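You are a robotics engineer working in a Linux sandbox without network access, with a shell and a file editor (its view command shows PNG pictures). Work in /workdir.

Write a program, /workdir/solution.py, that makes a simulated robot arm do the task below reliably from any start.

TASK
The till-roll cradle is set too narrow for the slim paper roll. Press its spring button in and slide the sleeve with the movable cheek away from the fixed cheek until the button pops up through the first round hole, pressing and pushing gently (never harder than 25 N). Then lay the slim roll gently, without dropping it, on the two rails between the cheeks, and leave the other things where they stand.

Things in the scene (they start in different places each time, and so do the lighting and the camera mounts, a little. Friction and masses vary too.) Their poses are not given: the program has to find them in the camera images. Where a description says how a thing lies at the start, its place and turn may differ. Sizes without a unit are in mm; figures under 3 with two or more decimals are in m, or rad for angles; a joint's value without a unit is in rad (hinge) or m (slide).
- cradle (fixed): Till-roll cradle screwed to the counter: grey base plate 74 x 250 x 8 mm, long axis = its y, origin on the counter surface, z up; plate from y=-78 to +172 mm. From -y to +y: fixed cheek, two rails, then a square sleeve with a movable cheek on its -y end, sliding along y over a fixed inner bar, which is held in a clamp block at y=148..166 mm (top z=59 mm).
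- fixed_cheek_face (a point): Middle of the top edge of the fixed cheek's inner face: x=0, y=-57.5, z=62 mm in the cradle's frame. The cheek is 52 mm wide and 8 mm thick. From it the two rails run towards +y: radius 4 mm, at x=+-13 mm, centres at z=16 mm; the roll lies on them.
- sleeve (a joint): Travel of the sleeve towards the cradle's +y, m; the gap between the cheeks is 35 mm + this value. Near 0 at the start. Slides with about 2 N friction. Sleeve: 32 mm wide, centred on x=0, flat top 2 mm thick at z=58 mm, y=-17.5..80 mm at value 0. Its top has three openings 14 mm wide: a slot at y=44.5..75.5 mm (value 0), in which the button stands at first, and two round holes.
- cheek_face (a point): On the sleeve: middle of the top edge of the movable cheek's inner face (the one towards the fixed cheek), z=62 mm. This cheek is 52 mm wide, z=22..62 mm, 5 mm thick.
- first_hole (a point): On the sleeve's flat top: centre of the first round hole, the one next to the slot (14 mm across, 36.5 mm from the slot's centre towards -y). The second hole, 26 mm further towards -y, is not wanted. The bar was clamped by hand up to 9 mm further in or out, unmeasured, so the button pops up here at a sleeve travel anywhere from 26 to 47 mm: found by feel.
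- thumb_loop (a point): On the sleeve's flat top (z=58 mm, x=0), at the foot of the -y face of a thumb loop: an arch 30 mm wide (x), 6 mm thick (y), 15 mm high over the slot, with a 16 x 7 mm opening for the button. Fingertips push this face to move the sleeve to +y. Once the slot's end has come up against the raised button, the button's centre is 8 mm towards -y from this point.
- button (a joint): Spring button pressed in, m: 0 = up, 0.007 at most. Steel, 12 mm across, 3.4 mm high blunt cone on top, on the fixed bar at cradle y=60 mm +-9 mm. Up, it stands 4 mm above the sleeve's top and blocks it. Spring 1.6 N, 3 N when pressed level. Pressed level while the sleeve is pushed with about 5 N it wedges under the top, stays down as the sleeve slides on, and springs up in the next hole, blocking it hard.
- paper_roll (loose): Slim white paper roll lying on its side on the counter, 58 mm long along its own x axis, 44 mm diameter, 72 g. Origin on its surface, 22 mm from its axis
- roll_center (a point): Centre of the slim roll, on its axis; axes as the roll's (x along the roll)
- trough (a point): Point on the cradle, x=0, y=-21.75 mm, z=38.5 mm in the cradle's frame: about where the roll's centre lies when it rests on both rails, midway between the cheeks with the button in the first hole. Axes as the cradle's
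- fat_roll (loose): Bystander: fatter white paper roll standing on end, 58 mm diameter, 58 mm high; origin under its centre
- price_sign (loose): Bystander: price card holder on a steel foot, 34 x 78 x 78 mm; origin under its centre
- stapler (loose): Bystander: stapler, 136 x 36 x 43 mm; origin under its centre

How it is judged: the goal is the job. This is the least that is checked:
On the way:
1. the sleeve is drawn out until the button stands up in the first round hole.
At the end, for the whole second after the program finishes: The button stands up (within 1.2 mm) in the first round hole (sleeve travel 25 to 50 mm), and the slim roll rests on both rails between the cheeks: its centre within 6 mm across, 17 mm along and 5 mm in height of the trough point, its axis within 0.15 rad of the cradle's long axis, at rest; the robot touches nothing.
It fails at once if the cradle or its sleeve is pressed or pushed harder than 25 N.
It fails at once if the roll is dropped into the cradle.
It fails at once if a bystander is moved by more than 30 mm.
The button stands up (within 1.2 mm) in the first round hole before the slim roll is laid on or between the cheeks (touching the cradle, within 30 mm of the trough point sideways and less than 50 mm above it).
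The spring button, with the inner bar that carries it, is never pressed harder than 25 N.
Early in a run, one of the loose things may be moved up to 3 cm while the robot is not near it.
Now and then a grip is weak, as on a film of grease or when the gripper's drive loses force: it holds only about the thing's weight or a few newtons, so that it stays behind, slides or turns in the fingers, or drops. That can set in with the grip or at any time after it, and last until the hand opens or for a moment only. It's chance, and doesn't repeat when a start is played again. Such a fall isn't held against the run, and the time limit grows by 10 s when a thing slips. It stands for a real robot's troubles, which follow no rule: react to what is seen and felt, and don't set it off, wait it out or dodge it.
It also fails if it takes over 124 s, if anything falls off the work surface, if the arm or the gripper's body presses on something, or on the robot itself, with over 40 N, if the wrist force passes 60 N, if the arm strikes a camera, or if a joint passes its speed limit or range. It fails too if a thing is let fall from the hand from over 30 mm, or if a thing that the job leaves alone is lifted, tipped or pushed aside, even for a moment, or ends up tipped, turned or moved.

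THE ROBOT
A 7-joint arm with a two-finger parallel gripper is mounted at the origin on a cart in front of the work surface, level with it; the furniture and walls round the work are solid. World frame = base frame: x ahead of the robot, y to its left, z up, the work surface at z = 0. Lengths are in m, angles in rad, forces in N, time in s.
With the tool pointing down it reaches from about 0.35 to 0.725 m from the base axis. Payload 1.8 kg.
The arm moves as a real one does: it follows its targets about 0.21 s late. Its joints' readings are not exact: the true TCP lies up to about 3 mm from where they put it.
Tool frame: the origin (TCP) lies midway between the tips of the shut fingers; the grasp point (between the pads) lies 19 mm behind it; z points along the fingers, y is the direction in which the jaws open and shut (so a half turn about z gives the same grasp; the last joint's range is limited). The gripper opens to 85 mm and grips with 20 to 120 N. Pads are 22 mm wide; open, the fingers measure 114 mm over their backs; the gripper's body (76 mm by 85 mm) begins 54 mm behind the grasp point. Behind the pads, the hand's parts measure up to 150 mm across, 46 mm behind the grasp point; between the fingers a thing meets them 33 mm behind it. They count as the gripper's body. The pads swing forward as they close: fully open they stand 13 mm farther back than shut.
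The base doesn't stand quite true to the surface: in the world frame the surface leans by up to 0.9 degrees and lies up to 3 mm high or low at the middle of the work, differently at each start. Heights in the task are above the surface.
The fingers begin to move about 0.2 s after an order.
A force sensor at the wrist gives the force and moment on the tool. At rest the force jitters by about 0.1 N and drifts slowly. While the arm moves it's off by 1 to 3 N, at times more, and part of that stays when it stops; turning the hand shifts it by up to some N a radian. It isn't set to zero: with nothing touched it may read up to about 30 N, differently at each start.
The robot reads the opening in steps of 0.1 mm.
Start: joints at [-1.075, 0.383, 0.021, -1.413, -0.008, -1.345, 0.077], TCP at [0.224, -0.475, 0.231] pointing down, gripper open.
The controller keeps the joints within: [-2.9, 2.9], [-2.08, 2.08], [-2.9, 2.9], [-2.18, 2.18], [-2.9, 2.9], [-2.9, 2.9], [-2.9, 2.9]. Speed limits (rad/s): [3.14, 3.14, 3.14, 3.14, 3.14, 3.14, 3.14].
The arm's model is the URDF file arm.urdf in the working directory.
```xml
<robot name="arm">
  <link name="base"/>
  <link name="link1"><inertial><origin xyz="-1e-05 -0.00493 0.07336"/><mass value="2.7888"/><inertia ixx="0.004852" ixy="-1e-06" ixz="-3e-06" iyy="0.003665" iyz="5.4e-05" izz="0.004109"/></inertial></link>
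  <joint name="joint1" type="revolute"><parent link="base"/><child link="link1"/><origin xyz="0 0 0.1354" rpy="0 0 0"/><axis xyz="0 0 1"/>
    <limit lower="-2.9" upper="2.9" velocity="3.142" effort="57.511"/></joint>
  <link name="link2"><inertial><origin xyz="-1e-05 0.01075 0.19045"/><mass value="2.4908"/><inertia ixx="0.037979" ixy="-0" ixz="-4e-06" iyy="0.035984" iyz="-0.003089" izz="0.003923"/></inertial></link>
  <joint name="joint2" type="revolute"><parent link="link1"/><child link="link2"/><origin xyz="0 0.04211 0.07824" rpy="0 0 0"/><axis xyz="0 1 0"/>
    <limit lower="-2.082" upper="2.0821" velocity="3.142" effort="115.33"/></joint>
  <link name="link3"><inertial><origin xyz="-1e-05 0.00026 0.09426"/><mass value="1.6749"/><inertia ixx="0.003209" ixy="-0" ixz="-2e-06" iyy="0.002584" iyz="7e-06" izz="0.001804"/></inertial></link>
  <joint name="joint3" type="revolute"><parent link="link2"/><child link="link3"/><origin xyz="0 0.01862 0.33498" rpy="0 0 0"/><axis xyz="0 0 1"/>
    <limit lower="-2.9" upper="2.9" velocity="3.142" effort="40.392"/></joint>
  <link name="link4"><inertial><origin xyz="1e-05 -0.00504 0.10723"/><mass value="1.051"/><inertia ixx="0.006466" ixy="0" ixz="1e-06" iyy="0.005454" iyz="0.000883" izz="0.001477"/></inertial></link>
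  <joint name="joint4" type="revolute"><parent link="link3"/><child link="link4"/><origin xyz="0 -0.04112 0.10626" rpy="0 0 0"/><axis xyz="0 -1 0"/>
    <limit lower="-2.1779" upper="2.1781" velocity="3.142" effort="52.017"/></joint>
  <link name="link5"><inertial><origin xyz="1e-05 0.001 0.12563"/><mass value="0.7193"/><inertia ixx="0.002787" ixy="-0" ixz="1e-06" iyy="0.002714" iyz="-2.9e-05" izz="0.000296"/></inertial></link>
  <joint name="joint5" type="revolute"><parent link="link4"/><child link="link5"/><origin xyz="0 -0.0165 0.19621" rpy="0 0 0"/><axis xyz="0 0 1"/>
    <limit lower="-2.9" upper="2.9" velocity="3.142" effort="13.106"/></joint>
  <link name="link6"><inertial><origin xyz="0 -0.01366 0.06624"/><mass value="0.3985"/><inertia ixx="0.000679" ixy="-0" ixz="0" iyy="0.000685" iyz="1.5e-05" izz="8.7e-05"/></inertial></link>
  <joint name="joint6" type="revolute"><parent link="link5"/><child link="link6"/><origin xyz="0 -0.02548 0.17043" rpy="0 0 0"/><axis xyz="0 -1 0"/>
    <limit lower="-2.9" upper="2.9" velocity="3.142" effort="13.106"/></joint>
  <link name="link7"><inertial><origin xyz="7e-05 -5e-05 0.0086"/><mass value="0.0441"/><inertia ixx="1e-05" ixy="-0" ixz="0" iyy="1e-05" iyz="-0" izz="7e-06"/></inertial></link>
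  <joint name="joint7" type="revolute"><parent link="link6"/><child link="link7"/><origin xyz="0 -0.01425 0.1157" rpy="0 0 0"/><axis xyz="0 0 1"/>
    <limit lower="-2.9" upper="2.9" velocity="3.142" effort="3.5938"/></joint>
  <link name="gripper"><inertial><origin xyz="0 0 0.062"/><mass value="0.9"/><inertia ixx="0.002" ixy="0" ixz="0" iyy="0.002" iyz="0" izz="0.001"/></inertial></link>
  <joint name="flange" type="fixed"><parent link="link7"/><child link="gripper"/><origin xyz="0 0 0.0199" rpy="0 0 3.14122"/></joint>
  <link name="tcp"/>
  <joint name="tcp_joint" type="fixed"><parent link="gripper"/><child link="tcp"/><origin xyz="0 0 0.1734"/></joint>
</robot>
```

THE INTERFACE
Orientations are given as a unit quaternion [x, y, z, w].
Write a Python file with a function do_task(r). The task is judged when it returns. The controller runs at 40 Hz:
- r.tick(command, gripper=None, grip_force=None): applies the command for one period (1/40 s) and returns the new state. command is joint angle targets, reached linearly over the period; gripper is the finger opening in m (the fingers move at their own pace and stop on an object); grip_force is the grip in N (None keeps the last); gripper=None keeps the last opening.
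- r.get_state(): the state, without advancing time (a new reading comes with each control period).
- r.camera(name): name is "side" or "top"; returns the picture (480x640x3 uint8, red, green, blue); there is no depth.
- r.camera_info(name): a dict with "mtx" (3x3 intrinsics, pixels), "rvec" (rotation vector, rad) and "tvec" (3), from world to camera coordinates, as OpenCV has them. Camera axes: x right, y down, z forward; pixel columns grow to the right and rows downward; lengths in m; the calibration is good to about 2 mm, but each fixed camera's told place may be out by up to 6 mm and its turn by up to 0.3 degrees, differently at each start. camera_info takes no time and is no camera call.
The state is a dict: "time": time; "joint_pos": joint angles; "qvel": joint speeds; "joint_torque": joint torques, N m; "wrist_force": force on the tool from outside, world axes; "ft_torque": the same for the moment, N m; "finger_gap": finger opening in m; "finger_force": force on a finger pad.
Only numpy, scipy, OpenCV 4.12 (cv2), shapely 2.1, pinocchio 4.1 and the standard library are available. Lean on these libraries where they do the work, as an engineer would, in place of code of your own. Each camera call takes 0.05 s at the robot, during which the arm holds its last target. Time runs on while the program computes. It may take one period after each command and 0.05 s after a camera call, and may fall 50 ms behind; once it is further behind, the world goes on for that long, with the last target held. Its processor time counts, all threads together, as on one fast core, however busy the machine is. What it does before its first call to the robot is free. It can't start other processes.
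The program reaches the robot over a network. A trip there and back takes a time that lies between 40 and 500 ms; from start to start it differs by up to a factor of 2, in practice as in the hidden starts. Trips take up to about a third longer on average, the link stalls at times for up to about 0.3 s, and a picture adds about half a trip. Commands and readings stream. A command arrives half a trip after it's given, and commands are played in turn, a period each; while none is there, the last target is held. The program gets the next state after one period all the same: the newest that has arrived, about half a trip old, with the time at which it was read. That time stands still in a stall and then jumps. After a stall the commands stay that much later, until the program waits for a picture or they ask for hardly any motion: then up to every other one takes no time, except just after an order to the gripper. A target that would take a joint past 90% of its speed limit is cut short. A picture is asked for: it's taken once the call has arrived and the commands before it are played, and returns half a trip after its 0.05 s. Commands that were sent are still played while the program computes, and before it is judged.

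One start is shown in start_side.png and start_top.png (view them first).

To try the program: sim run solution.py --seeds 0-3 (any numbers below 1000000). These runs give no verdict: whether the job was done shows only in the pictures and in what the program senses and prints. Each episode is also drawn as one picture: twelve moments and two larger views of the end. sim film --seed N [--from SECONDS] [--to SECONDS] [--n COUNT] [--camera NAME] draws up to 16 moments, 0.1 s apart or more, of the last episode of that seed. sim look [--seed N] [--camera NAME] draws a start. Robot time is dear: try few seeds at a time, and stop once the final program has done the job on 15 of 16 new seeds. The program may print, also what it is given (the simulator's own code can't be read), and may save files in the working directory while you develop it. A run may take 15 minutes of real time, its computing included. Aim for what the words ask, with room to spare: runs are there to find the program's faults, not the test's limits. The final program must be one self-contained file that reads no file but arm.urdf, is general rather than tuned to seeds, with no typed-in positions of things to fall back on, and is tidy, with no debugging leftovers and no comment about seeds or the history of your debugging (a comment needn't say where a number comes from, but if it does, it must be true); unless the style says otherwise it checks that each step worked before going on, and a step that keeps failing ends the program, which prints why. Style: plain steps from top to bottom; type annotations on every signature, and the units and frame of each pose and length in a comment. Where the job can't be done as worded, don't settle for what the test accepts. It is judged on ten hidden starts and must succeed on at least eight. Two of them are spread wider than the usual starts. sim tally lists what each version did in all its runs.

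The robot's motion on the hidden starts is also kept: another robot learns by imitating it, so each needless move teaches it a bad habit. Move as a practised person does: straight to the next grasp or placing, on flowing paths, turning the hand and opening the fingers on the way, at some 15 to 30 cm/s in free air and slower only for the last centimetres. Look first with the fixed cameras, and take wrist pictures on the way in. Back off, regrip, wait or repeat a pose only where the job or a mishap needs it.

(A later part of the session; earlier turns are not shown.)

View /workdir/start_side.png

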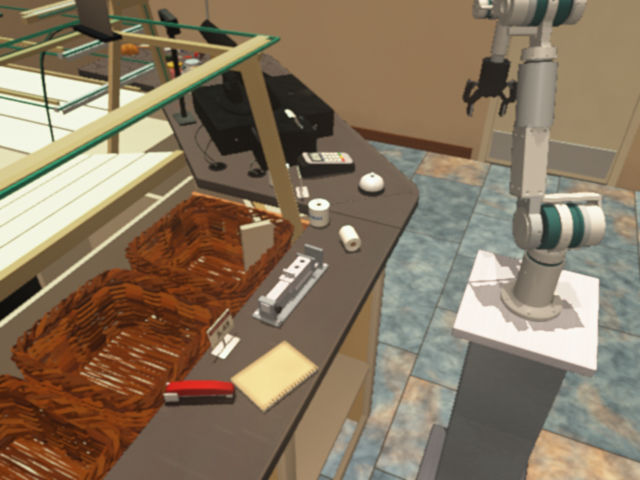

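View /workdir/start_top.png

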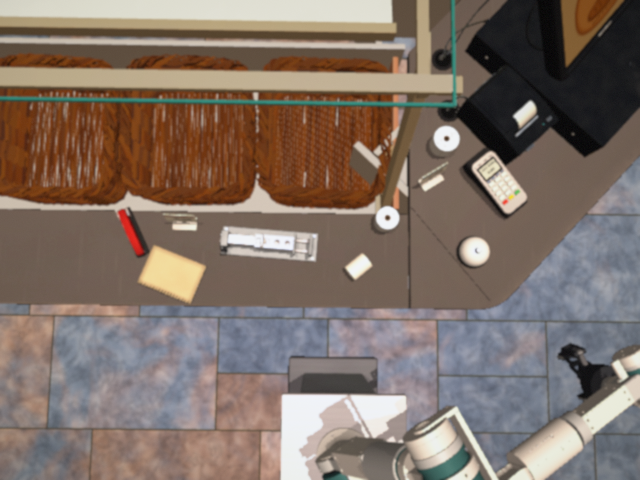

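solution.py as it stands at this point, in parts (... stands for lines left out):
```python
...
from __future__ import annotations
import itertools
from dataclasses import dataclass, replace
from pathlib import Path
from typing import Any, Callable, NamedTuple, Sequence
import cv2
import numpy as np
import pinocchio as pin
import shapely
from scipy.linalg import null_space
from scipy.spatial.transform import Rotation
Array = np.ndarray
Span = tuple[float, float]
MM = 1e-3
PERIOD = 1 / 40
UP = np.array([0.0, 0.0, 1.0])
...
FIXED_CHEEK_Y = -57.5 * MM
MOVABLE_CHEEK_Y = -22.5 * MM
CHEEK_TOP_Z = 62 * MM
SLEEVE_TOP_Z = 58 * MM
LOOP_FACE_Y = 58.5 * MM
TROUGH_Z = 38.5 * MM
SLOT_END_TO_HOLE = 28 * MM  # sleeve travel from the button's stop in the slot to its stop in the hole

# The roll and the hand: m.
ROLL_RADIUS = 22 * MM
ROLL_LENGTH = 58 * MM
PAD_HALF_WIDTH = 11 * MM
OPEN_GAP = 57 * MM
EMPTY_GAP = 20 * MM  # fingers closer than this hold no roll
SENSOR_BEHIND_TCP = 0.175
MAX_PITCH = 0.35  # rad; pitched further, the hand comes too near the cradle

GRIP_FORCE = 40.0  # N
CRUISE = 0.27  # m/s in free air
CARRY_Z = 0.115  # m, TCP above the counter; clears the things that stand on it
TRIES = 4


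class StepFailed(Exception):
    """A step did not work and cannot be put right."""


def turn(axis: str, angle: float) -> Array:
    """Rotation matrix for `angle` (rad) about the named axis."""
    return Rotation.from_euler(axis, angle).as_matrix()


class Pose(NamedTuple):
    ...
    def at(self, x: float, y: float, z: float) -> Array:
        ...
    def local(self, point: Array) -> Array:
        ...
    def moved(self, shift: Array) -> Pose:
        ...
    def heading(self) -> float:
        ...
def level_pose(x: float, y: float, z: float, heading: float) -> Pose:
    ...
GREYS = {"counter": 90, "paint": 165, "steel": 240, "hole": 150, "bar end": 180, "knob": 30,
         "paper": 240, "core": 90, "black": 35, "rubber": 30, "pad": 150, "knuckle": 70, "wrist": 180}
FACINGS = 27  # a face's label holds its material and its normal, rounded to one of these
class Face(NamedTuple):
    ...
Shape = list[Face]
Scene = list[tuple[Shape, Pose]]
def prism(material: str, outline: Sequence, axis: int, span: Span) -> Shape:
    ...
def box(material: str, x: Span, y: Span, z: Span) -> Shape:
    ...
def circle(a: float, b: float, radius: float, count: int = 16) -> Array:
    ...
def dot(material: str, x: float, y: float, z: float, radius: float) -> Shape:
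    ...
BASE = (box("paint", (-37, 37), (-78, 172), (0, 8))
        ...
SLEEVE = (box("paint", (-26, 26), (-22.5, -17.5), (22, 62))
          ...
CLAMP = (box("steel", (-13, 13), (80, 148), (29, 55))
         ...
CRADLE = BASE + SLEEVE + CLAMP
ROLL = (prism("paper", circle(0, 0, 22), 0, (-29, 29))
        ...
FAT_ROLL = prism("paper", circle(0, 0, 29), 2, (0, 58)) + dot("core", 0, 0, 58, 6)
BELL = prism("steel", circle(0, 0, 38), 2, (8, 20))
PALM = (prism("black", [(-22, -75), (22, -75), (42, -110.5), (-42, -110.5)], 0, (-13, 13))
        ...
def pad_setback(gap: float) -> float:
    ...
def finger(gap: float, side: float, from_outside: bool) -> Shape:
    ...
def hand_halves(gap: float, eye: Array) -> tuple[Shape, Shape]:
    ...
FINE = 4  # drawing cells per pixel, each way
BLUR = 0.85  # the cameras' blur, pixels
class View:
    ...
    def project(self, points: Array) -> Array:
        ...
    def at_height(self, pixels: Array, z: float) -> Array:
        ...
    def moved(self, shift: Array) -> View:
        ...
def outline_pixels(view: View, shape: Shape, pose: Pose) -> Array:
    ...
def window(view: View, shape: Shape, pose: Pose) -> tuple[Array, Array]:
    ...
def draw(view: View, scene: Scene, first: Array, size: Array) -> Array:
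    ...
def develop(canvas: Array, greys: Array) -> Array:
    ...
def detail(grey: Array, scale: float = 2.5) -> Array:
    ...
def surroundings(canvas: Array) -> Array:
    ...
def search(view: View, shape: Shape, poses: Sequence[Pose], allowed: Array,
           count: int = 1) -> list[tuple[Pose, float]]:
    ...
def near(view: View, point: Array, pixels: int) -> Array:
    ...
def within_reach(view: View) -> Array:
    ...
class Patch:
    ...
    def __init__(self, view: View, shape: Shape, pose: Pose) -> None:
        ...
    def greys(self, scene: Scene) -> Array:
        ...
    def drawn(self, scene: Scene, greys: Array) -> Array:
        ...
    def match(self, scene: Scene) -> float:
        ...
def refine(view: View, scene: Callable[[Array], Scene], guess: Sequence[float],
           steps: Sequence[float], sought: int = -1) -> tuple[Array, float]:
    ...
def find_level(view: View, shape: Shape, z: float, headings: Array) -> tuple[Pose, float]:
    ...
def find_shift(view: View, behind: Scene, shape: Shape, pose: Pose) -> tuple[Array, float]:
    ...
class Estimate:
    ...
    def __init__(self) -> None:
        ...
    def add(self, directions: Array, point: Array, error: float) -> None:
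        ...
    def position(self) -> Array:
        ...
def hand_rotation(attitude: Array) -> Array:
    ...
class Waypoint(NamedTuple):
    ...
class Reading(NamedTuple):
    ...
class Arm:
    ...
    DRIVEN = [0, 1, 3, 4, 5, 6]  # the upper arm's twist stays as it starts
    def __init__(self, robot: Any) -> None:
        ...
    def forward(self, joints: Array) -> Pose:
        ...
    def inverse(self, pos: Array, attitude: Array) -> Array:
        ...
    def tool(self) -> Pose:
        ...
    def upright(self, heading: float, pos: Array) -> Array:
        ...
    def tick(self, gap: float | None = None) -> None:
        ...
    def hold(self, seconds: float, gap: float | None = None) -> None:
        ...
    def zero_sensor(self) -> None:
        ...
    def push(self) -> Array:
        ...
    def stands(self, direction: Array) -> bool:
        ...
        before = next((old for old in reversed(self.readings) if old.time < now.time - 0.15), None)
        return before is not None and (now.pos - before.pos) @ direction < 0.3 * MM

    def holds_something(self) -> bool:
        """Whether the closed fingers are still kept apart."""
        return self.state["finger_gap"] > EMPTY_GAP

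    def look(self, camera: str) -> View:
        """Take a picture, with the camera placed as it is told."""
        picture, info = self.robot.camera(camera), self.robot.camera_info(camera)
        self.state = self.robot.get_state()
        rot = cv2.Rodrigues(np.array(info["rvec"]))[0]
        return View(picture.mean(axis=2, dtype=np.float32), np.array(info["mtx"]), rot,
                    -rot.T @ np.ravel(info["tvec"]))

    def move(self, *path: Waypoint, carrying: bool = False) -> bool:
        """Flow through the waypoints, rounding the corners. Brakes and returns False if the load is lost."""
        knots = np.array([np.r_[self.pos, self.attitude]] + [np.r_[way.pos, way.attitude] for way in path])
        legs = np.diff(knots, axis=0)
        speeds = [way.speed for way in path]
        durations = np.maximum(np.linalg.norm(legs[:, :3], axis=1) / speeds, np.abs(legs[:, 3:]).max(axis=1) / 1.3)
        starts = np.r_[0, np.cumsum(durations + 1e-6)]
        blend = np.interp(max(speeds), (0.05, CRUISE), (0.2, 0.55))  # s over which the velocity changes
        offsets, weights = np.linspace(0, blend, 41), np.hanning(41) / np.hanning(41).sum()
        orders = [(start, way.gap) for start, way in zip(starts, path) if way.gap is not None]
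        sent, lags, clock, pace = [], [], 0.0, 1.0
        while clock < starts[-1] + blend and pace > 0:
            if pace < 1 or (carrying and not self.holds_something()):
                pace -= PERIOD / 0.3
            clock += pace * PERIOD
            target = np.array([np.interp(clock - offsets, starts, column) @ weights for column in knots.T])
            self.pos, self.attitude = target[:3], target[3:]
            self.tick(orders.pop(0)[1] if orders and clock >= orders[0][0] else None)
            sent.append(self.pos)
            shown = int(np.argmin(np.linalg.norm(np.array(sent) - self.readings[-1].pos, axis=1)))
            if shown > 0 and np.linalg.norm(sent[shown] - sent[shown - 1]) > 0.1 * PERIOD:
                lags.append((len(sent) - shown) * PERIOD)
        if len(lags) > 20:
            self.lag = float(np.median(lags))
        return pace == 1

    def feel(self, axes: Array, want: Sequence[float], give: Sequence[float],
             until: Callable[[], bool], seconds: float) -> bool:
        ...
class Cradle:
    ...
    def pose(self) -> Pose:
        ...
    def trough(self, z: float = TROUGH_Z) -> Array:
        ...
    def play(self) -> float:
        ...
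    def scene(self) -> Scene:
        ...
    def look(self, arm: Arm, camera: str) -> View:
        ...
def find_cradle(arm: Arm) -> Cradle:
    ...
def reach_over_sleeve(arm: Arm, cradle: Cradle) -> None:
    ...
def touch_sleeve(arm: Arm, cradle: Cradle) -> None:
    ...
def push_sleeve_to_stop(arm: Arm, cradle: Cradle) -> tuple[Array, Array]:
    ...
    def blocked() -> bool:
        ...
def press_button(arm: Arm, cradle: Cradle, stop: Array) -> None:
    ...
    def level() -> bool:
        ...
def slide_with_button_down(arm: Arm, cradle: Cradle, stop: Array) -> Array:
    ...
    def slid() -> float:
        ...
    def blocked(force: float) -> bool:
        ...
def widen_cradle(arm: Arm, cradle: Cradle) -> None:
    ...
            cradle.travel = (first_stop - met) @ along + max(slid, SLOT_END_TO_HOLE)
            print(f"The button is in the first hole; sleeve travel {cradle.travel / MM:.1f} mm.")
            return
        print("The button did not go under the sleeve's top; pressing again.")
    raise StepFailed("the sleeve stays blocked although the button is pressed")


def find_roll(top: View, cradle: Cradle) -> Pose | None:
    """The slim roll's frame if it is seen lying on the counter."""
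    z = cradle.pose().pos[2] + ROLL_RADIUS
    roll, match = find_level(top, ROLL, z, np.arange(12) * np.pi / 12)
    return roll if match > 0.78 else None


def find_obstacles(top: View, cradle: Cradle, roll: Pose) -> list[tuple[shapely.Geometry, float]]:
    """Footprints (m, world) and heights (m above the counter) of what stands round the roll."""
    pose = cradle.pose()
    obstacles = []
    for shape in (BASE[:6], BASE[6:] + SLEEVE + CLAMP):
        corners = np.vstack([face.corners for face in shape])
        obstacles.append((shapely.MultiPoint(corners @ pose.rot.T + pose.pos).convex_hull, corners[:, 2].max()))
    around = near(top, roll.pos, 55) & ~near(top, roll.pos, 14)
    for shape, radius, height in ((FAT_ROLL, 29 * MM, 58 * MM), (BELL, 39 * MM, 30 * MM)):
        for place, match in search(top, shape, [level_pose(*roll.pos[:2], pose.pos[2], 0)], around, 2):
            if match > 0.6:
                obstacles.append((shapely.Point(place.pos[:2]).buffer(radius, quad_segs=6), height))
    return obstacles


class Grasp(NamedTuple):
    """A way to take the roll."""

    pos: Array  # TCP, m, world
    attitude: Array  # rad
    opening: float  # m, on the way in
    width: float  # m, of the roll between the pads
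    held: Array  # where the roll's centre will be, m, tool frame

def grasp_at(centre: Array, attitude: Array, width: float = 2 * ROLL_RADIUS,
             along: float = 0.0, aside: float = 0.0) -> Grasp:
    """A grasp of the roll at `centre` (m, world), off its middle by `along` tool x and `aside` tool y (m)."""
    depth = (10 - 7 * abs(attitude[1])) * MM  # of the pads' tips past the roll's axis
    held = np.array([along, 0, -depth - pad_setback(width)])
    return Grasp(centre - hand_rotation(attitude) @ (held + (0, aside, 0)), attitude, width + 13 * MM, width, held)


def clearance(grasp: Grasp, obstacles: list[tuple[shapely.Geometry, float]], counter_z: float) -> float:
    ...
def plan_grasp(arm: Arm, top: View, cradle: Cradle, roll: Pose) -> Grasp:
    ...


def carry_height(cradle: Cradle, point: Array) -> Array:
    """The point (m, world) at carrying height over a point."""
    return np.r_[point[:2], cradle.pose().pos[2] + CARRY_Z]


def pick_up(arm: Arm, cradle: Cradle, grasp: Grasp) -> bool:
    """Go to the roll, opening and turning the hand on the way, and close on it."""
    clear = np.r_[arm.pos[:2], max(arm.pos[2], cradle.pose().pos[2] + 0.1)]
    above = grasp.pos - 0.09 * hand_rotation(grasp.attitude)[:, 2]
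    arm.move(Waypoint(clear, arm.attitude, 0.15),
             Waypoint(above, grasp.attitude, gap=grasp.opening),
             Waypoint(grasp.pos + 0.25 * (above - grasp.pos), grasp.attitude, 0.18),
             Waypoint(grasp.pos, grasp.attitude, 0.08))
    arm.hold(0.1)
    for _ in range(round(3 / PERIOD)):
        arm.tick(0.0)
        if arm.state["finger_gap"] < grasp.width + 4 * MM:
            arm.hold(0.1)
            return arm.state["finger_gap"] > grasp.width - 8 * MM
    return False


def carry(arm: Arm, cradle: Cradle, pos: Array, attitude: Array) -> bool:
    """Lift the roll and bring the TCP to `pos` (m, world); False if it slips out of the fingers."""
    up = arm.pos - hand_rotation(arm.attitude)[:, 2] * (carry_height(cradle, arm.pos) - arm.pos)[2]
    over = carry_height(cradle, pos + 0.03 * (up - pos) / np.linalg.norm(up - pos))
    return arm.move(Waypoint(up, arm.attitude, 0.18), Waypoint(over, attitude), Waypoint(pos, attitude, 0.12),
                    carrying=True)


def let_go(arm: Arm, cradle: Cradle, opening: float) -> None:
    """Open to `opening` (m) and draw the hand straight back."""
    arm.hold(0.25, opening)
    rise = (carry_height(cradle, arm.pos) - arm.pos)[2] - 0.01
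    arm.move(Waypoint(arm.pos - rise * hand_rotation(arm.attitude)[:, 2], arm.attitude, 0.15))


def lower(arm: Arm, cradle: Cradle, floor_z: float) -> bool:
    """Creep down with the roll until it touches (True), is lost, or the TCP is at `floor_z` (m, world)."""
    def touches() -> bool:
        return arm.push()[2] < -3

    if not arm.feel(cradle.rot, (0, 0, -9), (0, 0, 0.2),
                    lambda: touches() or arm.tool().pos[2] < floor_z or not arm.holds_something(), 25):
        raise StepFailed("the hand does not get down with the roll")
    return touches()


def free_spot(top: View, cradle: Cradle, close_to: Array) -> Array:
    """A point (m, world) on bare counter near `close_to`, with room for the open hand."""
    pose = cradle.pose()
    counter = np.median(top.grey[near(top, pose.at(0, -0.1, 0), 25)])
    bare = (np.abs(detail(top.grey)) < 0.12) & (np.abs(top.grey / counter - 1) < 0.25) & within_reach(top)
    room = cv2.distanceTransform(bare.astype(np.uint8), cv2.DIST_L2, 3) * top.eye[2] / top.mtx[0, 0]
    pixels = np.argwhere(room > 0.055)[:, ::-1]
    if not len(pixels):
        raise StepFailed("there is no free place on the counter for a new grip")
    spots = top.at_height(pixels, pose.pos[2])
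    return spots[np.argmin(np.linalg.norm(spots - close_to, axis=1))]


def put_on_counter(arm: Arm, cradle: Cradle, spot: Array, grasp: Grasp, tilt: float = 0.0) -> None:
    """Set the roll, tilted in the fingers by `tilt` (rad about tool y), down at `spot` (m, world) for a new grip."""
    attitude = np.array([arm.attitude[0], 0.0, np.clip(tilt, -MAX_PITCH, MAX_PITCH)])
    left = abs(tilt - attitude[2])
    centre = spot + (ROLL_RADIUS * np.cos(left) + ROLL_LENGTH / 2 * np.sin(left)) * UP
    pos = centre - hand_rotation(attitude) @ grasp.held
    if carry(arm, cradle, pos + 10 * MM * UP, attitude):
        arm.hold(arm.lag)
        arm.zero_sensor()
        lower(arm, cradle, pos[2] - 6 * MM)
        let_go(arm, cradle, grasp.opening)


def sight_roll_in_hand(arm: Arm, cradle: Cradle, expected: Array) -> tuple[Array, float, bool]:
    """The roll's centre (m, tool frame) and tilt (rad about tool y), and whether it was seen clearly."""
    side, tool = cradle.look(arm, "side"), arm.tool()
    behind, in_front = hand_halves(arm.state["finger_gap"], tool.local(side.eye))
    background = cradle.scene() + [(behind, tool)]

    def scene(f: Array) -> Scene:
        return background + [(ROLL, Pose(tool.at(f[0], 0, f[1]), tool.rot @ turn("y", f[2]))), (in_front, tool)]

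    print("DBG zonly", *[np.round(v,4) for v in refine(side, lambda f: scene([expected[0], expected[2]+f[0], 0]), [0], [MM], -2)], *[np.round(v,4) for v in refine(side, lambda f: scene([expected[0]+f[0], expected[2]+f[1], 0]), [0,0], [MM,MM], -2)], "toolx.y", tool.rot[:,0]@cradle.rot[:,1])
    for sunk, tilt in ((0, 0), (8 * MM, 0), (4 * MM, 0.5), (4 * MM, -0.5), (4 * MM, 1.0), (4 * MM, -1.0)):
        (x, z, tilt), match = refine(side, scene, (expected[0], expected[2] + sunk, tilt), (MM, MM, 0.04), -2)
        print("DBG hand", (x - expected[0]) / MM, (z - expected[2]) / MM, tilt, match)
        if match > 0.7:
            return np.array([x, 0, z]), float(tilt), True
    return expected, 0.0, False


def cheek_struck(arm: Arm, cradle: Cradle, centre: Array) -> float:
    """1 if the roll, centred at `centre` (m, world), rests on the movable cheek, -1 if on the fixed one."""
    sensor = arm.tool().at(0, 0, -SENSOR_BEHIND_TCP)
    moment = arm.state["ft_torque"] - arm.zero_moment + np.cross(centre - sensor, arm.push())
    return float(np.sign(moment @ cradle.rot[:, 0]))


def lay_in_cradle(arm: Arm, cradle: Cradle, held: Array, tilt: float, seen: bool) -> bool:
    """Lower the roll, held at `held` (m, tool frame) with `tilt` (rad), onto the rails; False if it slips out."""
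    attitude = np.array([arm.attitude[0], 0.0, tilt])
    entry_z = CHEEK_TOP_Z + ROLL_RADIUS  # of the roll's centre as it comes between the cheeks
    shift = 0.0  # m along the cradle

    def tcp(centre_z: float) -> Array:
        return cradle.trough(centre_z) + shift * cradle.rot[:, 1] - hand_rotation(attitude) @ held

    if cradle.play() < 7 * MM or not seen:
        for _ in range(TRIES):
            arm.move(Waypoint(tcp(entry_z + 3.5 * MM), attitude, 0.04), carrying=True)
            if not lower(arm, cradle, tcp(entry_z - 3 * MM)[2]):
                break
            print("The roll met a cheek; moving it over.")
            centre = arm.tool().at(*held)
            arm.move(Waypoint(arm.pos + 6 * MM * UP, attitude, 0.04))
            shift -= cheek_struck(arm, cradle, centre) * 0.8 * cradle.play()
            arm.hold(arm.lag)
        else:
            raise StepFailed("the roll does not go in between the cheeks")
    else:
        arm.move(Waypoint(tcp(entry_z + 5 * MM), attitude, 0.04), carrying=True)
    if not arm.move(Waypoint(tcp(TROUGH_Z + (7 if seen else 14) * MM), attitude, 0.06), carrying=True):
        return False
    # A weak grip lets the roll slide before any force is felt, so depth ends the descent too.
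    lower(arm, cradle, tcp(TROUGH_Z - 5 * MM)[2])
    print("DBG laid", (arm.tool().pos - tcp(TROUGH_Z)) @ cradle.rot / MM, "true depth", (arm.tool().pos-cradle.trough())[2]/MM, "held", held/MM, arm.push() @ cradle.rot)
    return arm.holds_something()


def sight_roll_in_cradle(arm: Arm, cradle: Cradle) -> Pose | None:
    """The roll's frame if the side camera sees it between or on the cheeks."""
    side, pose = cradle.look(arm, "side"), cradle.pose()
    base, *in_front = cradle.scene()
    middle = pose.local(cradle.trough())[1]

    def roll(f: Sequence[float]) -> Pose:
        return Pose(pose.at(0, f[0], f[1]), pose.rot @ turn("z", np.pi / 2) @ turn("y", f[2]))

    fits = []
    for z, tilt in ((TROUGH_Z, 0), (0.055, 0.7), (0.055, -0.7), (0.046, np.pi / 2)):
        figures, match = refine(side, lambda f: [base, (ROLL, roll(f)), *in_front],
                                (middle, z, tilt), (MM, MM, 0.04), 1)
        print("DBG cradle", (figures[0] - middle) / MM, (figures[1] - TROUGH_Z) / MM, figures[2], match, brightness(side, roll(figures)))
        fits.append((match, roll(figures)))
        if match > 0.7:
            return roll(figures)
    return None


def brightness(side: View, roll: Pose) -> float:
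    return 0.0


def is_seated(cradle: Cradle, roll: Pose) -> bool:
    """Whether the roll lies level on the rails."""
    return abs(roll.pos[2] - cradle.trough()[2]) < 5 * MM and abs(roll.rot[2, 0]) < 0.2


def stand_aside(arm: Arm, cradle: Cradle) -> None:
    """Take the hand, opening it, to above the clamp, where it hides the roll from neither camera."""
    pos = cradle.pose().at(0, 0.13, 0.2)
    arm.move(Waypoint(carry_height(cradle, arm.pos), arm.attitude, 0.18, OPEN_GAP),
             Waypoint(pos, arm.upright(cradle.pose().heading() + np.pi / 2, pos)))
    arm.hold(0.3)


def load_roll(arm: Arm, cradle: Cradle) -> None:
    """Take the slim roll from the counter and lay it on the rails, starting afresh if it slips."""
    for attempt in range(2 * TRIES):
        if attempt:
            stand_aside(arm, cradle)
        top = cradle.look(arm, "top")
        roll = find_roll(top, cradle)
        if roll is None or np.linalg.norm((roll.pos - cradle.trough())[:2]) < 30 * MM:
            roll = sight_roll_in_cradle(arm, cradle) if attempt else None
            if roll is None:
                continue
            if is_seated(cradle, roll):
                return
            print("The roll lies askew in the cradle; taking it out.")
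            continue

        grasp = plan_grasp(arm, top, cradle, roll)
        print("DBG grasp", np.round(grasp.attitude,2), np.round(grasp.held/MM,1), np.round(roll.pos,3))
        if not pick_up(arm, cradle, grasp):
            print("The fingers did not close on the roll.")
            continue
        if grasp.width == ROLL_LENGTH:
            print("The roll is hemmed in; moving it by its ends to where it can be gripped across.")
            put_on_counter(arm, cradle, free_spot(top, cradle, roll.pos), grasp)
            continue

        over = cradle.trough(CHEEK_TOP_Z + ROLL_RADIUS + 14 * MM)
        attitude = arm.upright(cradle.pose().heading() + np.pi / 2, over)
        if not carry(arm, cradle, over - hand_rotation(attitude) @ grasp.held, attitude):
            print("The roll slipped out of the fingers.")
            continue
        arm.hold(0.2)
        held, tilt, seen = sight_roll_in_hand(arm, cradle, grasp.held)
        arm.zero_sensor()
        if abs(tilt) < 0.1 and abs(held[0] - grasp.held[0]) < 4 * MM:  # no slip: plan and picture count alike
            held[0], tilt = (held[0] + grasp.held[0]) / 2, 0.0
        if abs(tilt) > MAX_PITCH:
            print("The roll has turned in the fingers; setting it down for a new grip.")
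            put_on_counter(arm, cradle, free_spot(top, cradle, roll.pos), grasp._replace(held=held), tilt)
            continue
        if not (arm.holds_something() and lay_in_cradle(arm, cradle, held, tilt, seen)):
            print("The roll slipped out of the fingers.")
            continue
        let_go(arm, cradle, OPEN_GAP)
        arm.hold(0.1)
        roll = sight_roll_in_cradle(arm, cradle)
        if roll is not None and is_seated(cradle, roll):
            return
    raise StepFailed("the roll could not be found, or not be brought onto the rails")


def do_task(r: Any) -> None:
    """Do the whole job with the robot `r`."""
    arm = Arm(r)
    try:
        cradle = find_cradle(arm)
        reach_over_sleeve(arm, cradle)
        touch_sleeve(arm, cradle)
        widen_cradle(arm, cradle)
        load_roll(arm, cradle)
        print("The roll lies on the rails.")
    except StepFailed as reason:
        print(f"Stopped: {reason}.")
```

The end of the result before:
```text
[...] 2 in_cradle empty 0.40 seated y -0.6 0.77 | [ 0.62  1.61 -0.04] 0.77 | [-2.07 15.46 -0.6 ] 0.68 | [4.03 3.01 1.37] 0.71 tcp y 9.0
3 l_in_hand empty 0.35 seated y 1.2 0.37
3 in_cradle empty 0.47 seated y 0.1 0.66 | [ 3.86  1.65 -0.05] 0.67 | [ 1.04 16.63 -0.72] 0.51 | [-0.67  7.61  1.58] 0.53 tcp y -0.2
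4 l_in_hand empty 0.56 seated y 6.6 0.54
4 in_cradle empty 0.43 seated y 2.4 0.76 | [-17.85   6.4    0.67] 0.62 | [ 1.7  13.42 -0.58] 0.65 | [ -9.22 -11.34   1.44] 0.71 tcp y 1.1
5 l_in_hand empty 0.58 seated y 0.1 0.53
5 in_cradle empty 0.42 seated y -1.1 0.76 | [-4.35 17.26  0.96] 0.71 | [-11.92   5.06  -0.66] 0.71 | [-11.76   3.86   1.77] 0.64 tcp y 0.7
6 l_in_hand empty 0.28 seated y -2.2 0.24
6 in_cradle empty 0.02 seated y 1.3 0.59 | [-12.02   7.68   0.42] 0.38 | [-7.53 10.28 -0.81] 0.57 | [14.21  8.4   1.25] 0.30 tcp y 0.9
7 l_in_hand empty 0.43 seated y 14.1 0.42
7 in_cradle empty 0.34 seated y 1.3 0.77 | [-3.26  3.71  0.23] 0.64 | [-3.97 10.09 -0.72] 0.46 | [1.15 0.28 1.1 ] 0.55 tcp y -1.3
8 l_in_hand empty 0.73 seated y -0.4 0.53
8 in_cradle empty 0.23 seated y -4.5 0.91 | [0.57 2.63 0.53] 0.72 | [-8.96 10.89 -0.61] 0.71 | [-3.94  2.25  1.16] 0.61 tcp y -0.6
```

```bash
cd /workdir; python - <<'E'
s=open('solution.py').read()
s=s.replace('''def turn(axis''','''class Mishap(Exception):
    """The roll is not where it should be; the remedy is to look again and take it anew."""


def turn(axis''',1)
s=s.replace('''    def move(self, *path: Waypoint, carrying: bool = False) -> bool:
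        """Flow through the waypoints, rounding the corners. Brakes and returns False if the load is lost."""''','''    def move(self, *path: Waypoint, carrying: bool = False) -> None:
        """Flow through the waypoints, rounding the corners. When carrying, brake if the roll is lost."""''')
s=s.replace("        return pace == 1\n","        if carrying:\n            self.check_grip()\n")
s=s.replace('''    def look(self, camera''','''    def check_grip(self) -> None:
        """Raise a mishap if the fingers have closed on nothing."""
        if not self.holds_something():
            raise Mishap("the roll slipped out of the fingers")

    def look(self, camera''',1)
a=s.index('def find_roll'); b=s.index('def find_obstacles')
s=s[:a]+'''def find_roll(top: View, cradle: Cradle) -> Pose | None:
    """The slim roll's frame if it is seen lying on the counter."""
    roll, match = find_level(top, ROLL, cradle.pose().pos[2] + ROLL_RADIUS, np.arange(12) * np.pi / 12)
    in_cradle = np.linalg.norm((roll.pos - cradle.trough())[:2]) < 35 * MM
    return roll if match > 0.75 and not in_cradle else None


def find_roll_at_rest(arm: Arm, cradle: Cradle) -> tuple[View, Pose | None]:
    """Look from above until a roll that was let go has stopped rolling."""
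    before = find_roll(cradle.look(arm, "top"), cradle)
    for _ in range(10):
        top = cradle.look(arm, "top")
        roll = find_roll(top, cradle)
        if roll is None or (before is not None and np.linalg.norm(roll.pos - before.pos) < 1.5 * MM):
            return top, roll
        before = roll
    raise Mishap("the roll keeps moving")


'''+s[b:]
a=s.index('def pick_up'); b=s.index('def do_task')
s=s[:a]+'''def let_go(arm: Arm, cradle: Cradle, opening: float) -> None:
    """Open to `opening` (m) and draw the hand straight back."""
    arm.hold(0.2, opening)
    rise = (carry_height(cradle, arm.pos) - arm.pos)[2] - 0.01
    arm.move(Waypoint(arm.pos - rise * hand_rotation(arm.attitude)[:, 2], arm.attitude, 0.15))


def pick_up(arm: Arm, cradle: Cradle, grasp: Grasp) -> None:
    """Go to the roll, opening and turning the hand on the way, and close on it."""
    clear = np.r_[arm.pos[:2], max(arm.pos[2], cradle.pose().pos[2] + 0.1)]
    above = grasp.pos - 0.09 * hand_rotation(grasp.attitude)[:, 2]
    arm.move(Waypoint(clear, arm.attitude, 0.15),
             Waypoint(above, grasp.attitude, gap=grasp.opening),
             Waypoint(grasp.pos + 0.25 * (above - grasp.pos), grasp.attitude, 0.18),
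             Waypoint(grasp.pos, grasp.attitude, 0.08))
    arm.hold(0.1)
    for _ in range(round(3 / PERIOD)):
        arm.tick(0.0)
        if arm.state["finger_gap"] < grasp.width + 3 * MM:
            break
    arm.hold(0.1)
    if not grasp.width - 8 * MM < arm.state["finger_gap"] < grasp.width + 3 * MM:
        let_go(arm, cradle, grasp.opening)
        raise Mishap("the fingers did not close on the roll")


def carry(arm: Arm, cradle: Cradle, pos: Array, attitude: Array) -> None:
    """Lift the roll clear of its neighbours and bring the TCP to `pos` (m, world)."""
    up = arm.pos - hand_rotation(arm.attitude)[:, 2] * (carry_height(cradle, arm.pos) - arm.pos)[2]
    over = carry_height(cradle, pos + 0.02 * (up - pos) / np.linalg.norm(up - pos))
    arm.move(Waypoint(up, arm.attitude, 0.18), Waypoint(over, attitude), Waypoint(pos, attitude, 0.12),
             carrying=True)


def lower(arm: Arm, floor_z: float, give: float) -> bool:
    """Creep down with the roll until it touches (True) or the TCP is at `floor_z` (m, world).

    `give` (mm/N) is the compliance of what it may meet. A weak grip lets the roll slide up the
    pads before any force is felt, which is why depth ends the descent too.
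    """
    def touches() -> bool:
        return arm.push()[2] < -3

    if not arm.feel(np.eye(3), (0, 0, -9), (0, 0, give),
                    lambda: touches() or arm.tool().pos[2] < floor_z or not arm.holds_something(), 25):
        raise StepFailed("the hand does not get down with the roll")
    arm.check_grip()
    return touches()


def free_spot(top: View, cradle: Cradle, close_to: Array) -> Array:
    """A point (m, world) on bare counter near `close_to` (m, world), with room for the open hand."""
    pose = cradle.pose()
    counter = np.median(top.grey[near(top, pose.at(0, -0.11, 0), 25)])
    bare = (np.abs(detail(top.grey)) < 0.12) & (np.abs(top.grey / counter - 1) < 0.25) & within_reach(top)
    room = cv2.distanceTransform(bare.astype(np.uint8), cv2.DIST_L2, 3) * top.eye[2] / top.mtx[0, 0]
    pixels = np.argwhere(room > 0.05)[:, ::-1]
    if not len(pixels):
        raise StepFailed("there is no free place on the counter for a new grip")
    spots = top.at_height(pixels, pose.pos[2])
    return spots[np.argmin(np.linalg.norm(spots - close_to, axis=1))]


def put_on_counter(arm: Arm, cradle: Cradle, top: View, grasp: Grasp) -> None:
    """Set the roll down on its side at a free place, where it can be gripped afresh."""
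    spot = free_spot(top, cradle, arm.pos)
    attitude = np.array([arm.attitude[0], 0.0, np.clip(grasp.tilt, -2 * MAX_PITCH, 2 * MAX_PITCH)])
    slant = abs(grasp.tilt - attitude[2])
    centre = spot + (ROLL_RADIUS * np.cos(slant) + ROLL_LENGTH / 2 * np.sin(slant)) * UP
    pos = centre - hand_rotation(attitude) @ grasp.held
    carry(arm, cradle, pos + 12 * MM * UP, attitude)
    arm.hold(arm.lag)
    arm.zero_sensor()
    lower(arm, pos[2] - 8 * MM, 0.35)
    let_go(arm, cradle, grasp.opening)


def sight_roll_in_hand(arm: Arm, cradle: Cradle, grasp: Grasp) -> Grasp:
    """The grasp as the side camera shows it: how deep the roll sits, and whether it has slid or turned."""
    side, tool = cradle.look(arm, "side"), arm.tool()
    arm.check_grip()
    behind, in_front = hand_halves(arm.state["finger_gap"], tool.local(side.eye))
    background = cradle.scene() + [(behind, tool)]
    along, _, depth = grasp.held

    def scene(f: Sequence[float]) -> Scene:
        return background + [(ROLL, Pose(tool.at(f[0], 0, f[1]), tool.rot @ turn("y", f[2]))), (in_front, tool)]

    # Along the roll the picture tells less than the plan does, so a slip must show plainly.
    (depth,), match = refine(side, lambda f: scene((along, f[0], 0)), [depth + 2 * MM], [MM], -2)
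    fits = [((along, depth, 0.0), match + 0.05)]
    for tilt in (0.0,) if match > 0.7 else (0.0, 0.5, -0.5, 1.0, -1.0):
        fits.append(refine(side, scene, (along, depth, tilt), (MM, MM, 0.04), -2))
    (along, depth, tilt), match = max(fits, key=lambda fit: fit[1])
    print("DBG hand", [(np.round(np.multiply(f,(1e3,1e3,1)),2).tolist(), round(m,2)) for f,m in fits])
    if match < 0.6:
        return grasp._replace(sure=False)
    return grasp._replace(held=np.array([along, 0, depth + SEEN_TOO_HIGH]), tilt=float(tilt),
                          sure=match == fits[0][1])


def cheek_struck(arm: Arm, cradle: Cradle, grasp: Grasp) -> float:
    """1 if the roll rests on the movable cheek, -1 if on the fixed one, by the moment about its centre."""
    lever = arm.tool().rot @ (grasp.held + (0, 0, SENSOR_BEHIND_TCP))
    moment = arm.state["ft_torque"] - arm.zero_moment + np.cross(lever, arm.push())
    print("DBG cheek", moment @ cradle.rot, arm.push() @ cradle.rot)
    return float(np.sign(moment @ cradle.rot[:, 0]))


def lay_on_rails(arm: Arm, cradle: Cradle, grasp: Grasp) -> None:
    """Lower the roll, level, between the cheeks until the rails bear it."""
    attitude = np.array([arm.attitude[0], 0.0, grasp.tilt])
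    entry_z = CHEEK_TOP_Z + ROLL_RADIUS  # m, cradle frame: the roll's centre as it comes between the cheeks
    doubt = 4 * MM if grasp.sure else 10 * MM  # in the height of the roll
    shift = 0.0  # m along the cradle

    def tcp(centre_z: float) -> Array:
        return cradle.trough(centre_z) + shift * cradle.rot[:, 1] - hand_rotation(attitude) @ grasp.held

    path = [Waypoint(tcp(entry_z + doubt), attitude, 0.05)]
    if cradle.play() < 2 * doubt:  # a close fit: feel the way past the cheeks' edges
        for _ in range(TRIES):
            arm.move(*path, carrying=True)
            if not lower(arm, tcp(entry_z + 1 * MM - doubt)[2], 0.28):
                break
            print("The roll met a cheek; moving it over.")
            shift -= cheek_struck(arm, cradle, grasp) * 0.9 * cradle.play()
            lifted = arm.tool().pos + 3 * MM * UP
            path = [Waypoint(lifted, attitude, 0.03), Waypoint(np.r_[tcp(entry_z)[:2], lifted[2]], attitude, 0.02)]
            arm.move(*path, carrying=True)
            arm.hold(arm.lag)
            path = path[1:]
        else:
            raise StepFailed("the roll does not go in between the cheeks")
        path = []
    arm.move(*path, Waypoint(tcp(TROUGH_Z + doubt + 1.5 * MM), attitude, 0.07), carrying=True)
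    lower(arm, tcp(TROUGH_Z - doubt - 1 * MM)[2], 0.2)
    print("DBG laid", (arm.tool().pos - tcp(TROUGH_Z)) @ cradle.rot / MM, arm.push() @ cradle.rot)


def sight_roll_in_cradle(arm: Arm, cradle: Cradle) -> tuple[Pose | None, bool]:
    """The roll's frame if the side camera sees it in the cradle, and whether it lies on the rails."""
    side, pose = cradle.look(arm, "side"), cradle.pose()
    base, *in_front = cradle.scene()
    middle = pose.local(cradle.trough())[1]
    trough = Patch(side, box("paper", (-22, 22), (-29, 29), (16, 70)), Pose(cradle.trough(0), cradle.rot))

    def scene(f: Sequence[float]) -> Scene:
        roll = Pose(pose.at(0, f[0], f[1]), pose.rot @ turn("z", np.pi / 2) @ turn("y", f[2]))
        return [base, (ROLL, roll), *in_front]

    (y,), _ = refine(side, lambda f: scene((f[0], TROUGH_Z, 0)), [middle], [MM], 1)
    seated = scene((np.clip(y, middle - cradle.play(), middle + cradle.play()), TROUGH_Z, 0))
    askew = max((scene(refine(side, scene, (middle, z, tilt), (MM, MM, 0.04), 1)[0])
                 for z, tilt in ((55 * MM, 0.7), (55 * MM, -0.7), (49 * MM, np.pi / 2))), key=trough.match)
    # The freer a scene is to fit, the better it must match to be believed.
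    best = np.argmax([trough.match([base, *in_front]) + 0.16, trough.match(seated) + 0.06, trough.match(askew)])
    print("DBG cradle y %.1f" % ((y-middle)/MM), np.round([trough.match([base, *in_front]), trough.match(seated), trough.match(askew)],2), askew[1][1].rot[2,0])
    return (None, seated[1][1], askew[1][1])[best], best == 1


def take_out_of_cradle(arm: Arm, cradle: Cradle, top: View, roll: Pose) -> None:
    """Move a roll that is caught askew between the cheeks to the counter."""
    attitude = arm.upright(cradle.pose().heading() + np.pi / 2, roll.pos)
    axis = roll.rot[:, 0] @ turn("z", attitude[0])
    slope = -np.arctan(axis[2] / axis[0])
    attitude[2] = np.clip(slope, -MAX_PITCH, MAX_PITCH)
    grasp = grasp_at(roll.pos, attitude)._replace(tilt=attitude[2] - slope)
    pick_up(arm, cradle, grasp)
    put_on_counter(arm, cradle, top, grasp)


def move_roll_into_cradle(arm: Arm, cradle: Cradle, top: View, roll: Pose) -> None:
    """Take the roll from the counter, lay it on the rails and see that it lies there."""
    grasp = plan_grasp(arm, top, cradle, roll)
    print("DBG grasp", np.round(grasp.attitude,2), np.round(grasp.held/MM,1), np.round(roll.pos,3), grasp.width)
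    pick_up(arm, cradle, grasp)
    if grasp.width == ROLL_LENGTH:
        put_on_counter(arm, cradle, top, grasp)
        raise Mishap("the roll was hemmed in and had to be moved by its ends")

    over = cradle.trough(CHEEK_TOP_Z + ROLL_RADIUS + 16 * MM)
    attitude = arm.upright(cradle.pose().heading() + np.pi / 2, over)
    carry(arm, cradle, over - hand_rotation(attitude) @ grasp.held, attitude)
    arm.hold(0.2)
    grasp = sight_roll_in_hand(arm, cradle, grasp)
    if abs(grasp.tilt) > MAX_PITCH:
        put_on_counter(arm, cradle, top, grasp)
        raise Mishap("the roll had turned in the fingers")

    arm.zero_sensor()
    lay_on_rails(arm, cradle, grasp)
    let_go(arm, cradle, grasp.opening)
    _, seated = sight_roll_in_cradle(arm, cradle)
    if not seated:
        raise Mishap("the roll is not seen lying on the rails")


def stand_aside(arm: Arm, cradle: Cradle) -> None:
    """Take the hand up and along the cradle's +y, to where it hides the roll from neither camera."""
    y = min(cradle.pose().local(arm.pos)[1] + 0.22, 0.12)
    pos = cradle.pose().at(0, y, np.interp(y, (-0.05, 0.12), (0.14, 0.26)))
    clear = np.r_[arm.pos[:2], max(arm.pos[2], carry_height(cradle, arm.pos)[2])]
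    arm.move(Waypoint(clear, arm.attitude, 0.18),
             Waypoint(pos, arm.upright(cradle.pose().heading() + np.pi / 2, pos), gap=2 * ROLL_RADIUS + OPEN_BY))


def load_roll(arm: Arm, cradle: Cradle) -> None:
    """Bring the slim roll onto the rails, starting afresh from wherever a mishap leaves it."""
    for attempt in range(TRIES + 1):
        try:
            if attempt == 0:
                top = cradle.look(arm, "top")  # it may have been moved since the first picture
                roll = find_roll(top, cradle)
            else:
                stand_aside(arm, cradle)
                top, roll = find_roll_at_rest(arm, cradle)
            if roll is not None:
                move_roll_into_cradle(arm, cradle, top, roll)
                return
            roll, seated = sight_roll_in_cradle(arm, cradle) if attempt else (None, False)
            if seated:
                return
            if roll is None:
                raise Mishap("the roll is not to be seen")
            take_out_of_cradle(arm, cradle, top, roll)
            raise Mishap("the roll lay askew in the cradle")
        except Mishap as mishap:
            print(f"Mishap: {mishap}.")
    raise StepFailed("the roll could not be brought onto the rails")


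'''+s[b:]
s=s.replace('''    held: Array  # where the roll's centre will be, m, tool frame
''','''    held: Array  # the roll's centre, m, tool frame
    tilt: float = 0.0  # of the roll in the fingers, rad about tool y
    sure: bool = True  # whether the roll sits in the fingers as planned
''')
s=s.replace("OPEN_GAP = 57 * MM\n","OPEN_BY = 13 * MM  # opening beyond the roll's size on the way in and out\n").replace("width + 13 * MM","width + OPEN_BY")
s=s.replace("MAX_PITCH = 0.35","SEEN_TOO_HIGH = 1.5 * MM  # a held roll meets the rails this much sooner than its picture says\nMAX_PITCH = 0.35")
open('solution.py','w').write(s)
E
python dev/wrap.py; sim run dev/run.py --seeds 1,5,7,117 | grep -v drawn
```

```text
seed 1: ran (42.19 s, 0.92 s of it while the program computed)
  peaks (forces smoothed over 0.04 s; joint_speed as a share of its limit): {'wrist_N': 11.4, 'joint_speed': 0.24}
  printed:
    DBG z touch - est -3.221594827488424
    DBG y touch - est -2.1936162025808557
    DBG end [1.22617706e+00 9.05699038e+01 3.63173637e-02] slid 27.895466172536864
    The button is in the first hole; sleeve travel 43.6 mm.
    DBG grasp [-2.06  0.    0.  ] [  0.    0.  -12.4] [ 0.522 -0.217  0.021] 0.044
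    DBG hand [([0.0, -13.34, 0.0], 0.87), ([1.76, -12.88, 0.04], 0.83)]
    DBG laid [ 0.50335753 -0.15162077 -0.36054939] [-0.62319335 -0.23846914 -3.2240397 ]
    DBG cradle y -0.4 [0.15 0.71 0.64] 0.6469629813432216
    The roll lies on the rails.
    LOG 11 lag 0.775
seed 5: ran (42.39 s, 0.89 s of it while the program computed)
  peaks (forces smoothed over 0.04 s; joint_speed as a share of its limit): {'wrist_N': 13.4, 'joint_speed': 0.28}
  printed:
    DBG z touch - est -1.4960032071033282
    DBG y touch - est -2.3540194790458315
    DBG end [ 1.13251884 87.99520417  0.61105789] slid 27.960222316538097
    The button is in the first hole; sleeve travel 41.1 mm.
    DBG grasp [-2.07  0.    0.  ] [  0.    0.  -12.4] [ 0.575 -0.244  0.02 ] 0.044
    DBG hand [([0.0, -9.42, 0.0], 0.78), ([0.88, -10.04, 0.07], 0.74)]
    DBG laid [0.84790026 0.2193822  0.23228198] [ 0.45340868  0.16434659 -3.02255337]
    DBG cradle y 1.0 [0.07 0.78 0.74] 0.6277738269072296
    The roll lies on the rails.
    LOG 10 lag 0.8250000000000001
seed 7: ran (42.23 s, 0.82 s of it while the program computed)
  peaks (forces smoothed over 0.04 s; joint_speed as a share of its limit): {'wrist_N': 13.36, 'joint_speed': 0.28}
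  printed:
    DBG z touch - est 0.5466557465046407
    DBG y touch - est -2.4068410771330164
    DBG end [ 1.60873642 90.96109846  0.78734324] slid 27.92570593951529
    The button is in the first hole; sleeve travel 44.1 mm.
    DBG grasp [-1.6  0.   0. ] [  0.    0.  -12.4] [ 0.413 -0.114  0.022] 0.044
    DBG hand [([0.0, -10.42, 0.0], 0.95), ([0.19, -9.23, -0.07], 0.9)]
    DBG laid [ 0.11100427  0.13030344 -0.53192095] [ 0.40353236 -0.17270797 -3.1657361 ]
    DBG cradle y -0.3 [0.24 0.74 0.78] 0.7020542032337364
    The roll lies on the rails.
    LOG 12 lag 0.8250000000000001
seed 117: ran (36.57 s, 0.86 s of it while the program computed)
  peaks (forces smoothed over 0.04 s; joint_speed as a share of its limit): {'wrist_N': 14.27, 'joint_speed': 0.28}
  printed:
    DBG z touch - est -0.7383440975156574
    DBG y touch - est -3.5505502978349597
    DBG end [ 1.52932359 81.03160037  0.52401633] slid 27.875979925980115
    The button is in the first hole; sleeve travel 34.4 mm.
    DBG grasp [-1.55  0.    0.  ] [  0.    0.  -12.4] [ 0.435 -0.12   0.022] 0.044
    DBG hand [([0.0, -11.68, 0.0], 0.83), ([-0.1, -11.75, -0.01], 0.78)]
    DBG laid [ 0.10467591  0.07329327 -0.03147487] [ 0.53507091 -0.46267698 -3.04950788]
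    DBG cradle y 0.6 [0.19 0.85 0.84] 0.014979769397988497
    The roll lies on the rails.
    LOG 9 lag 0.675
4 run
```

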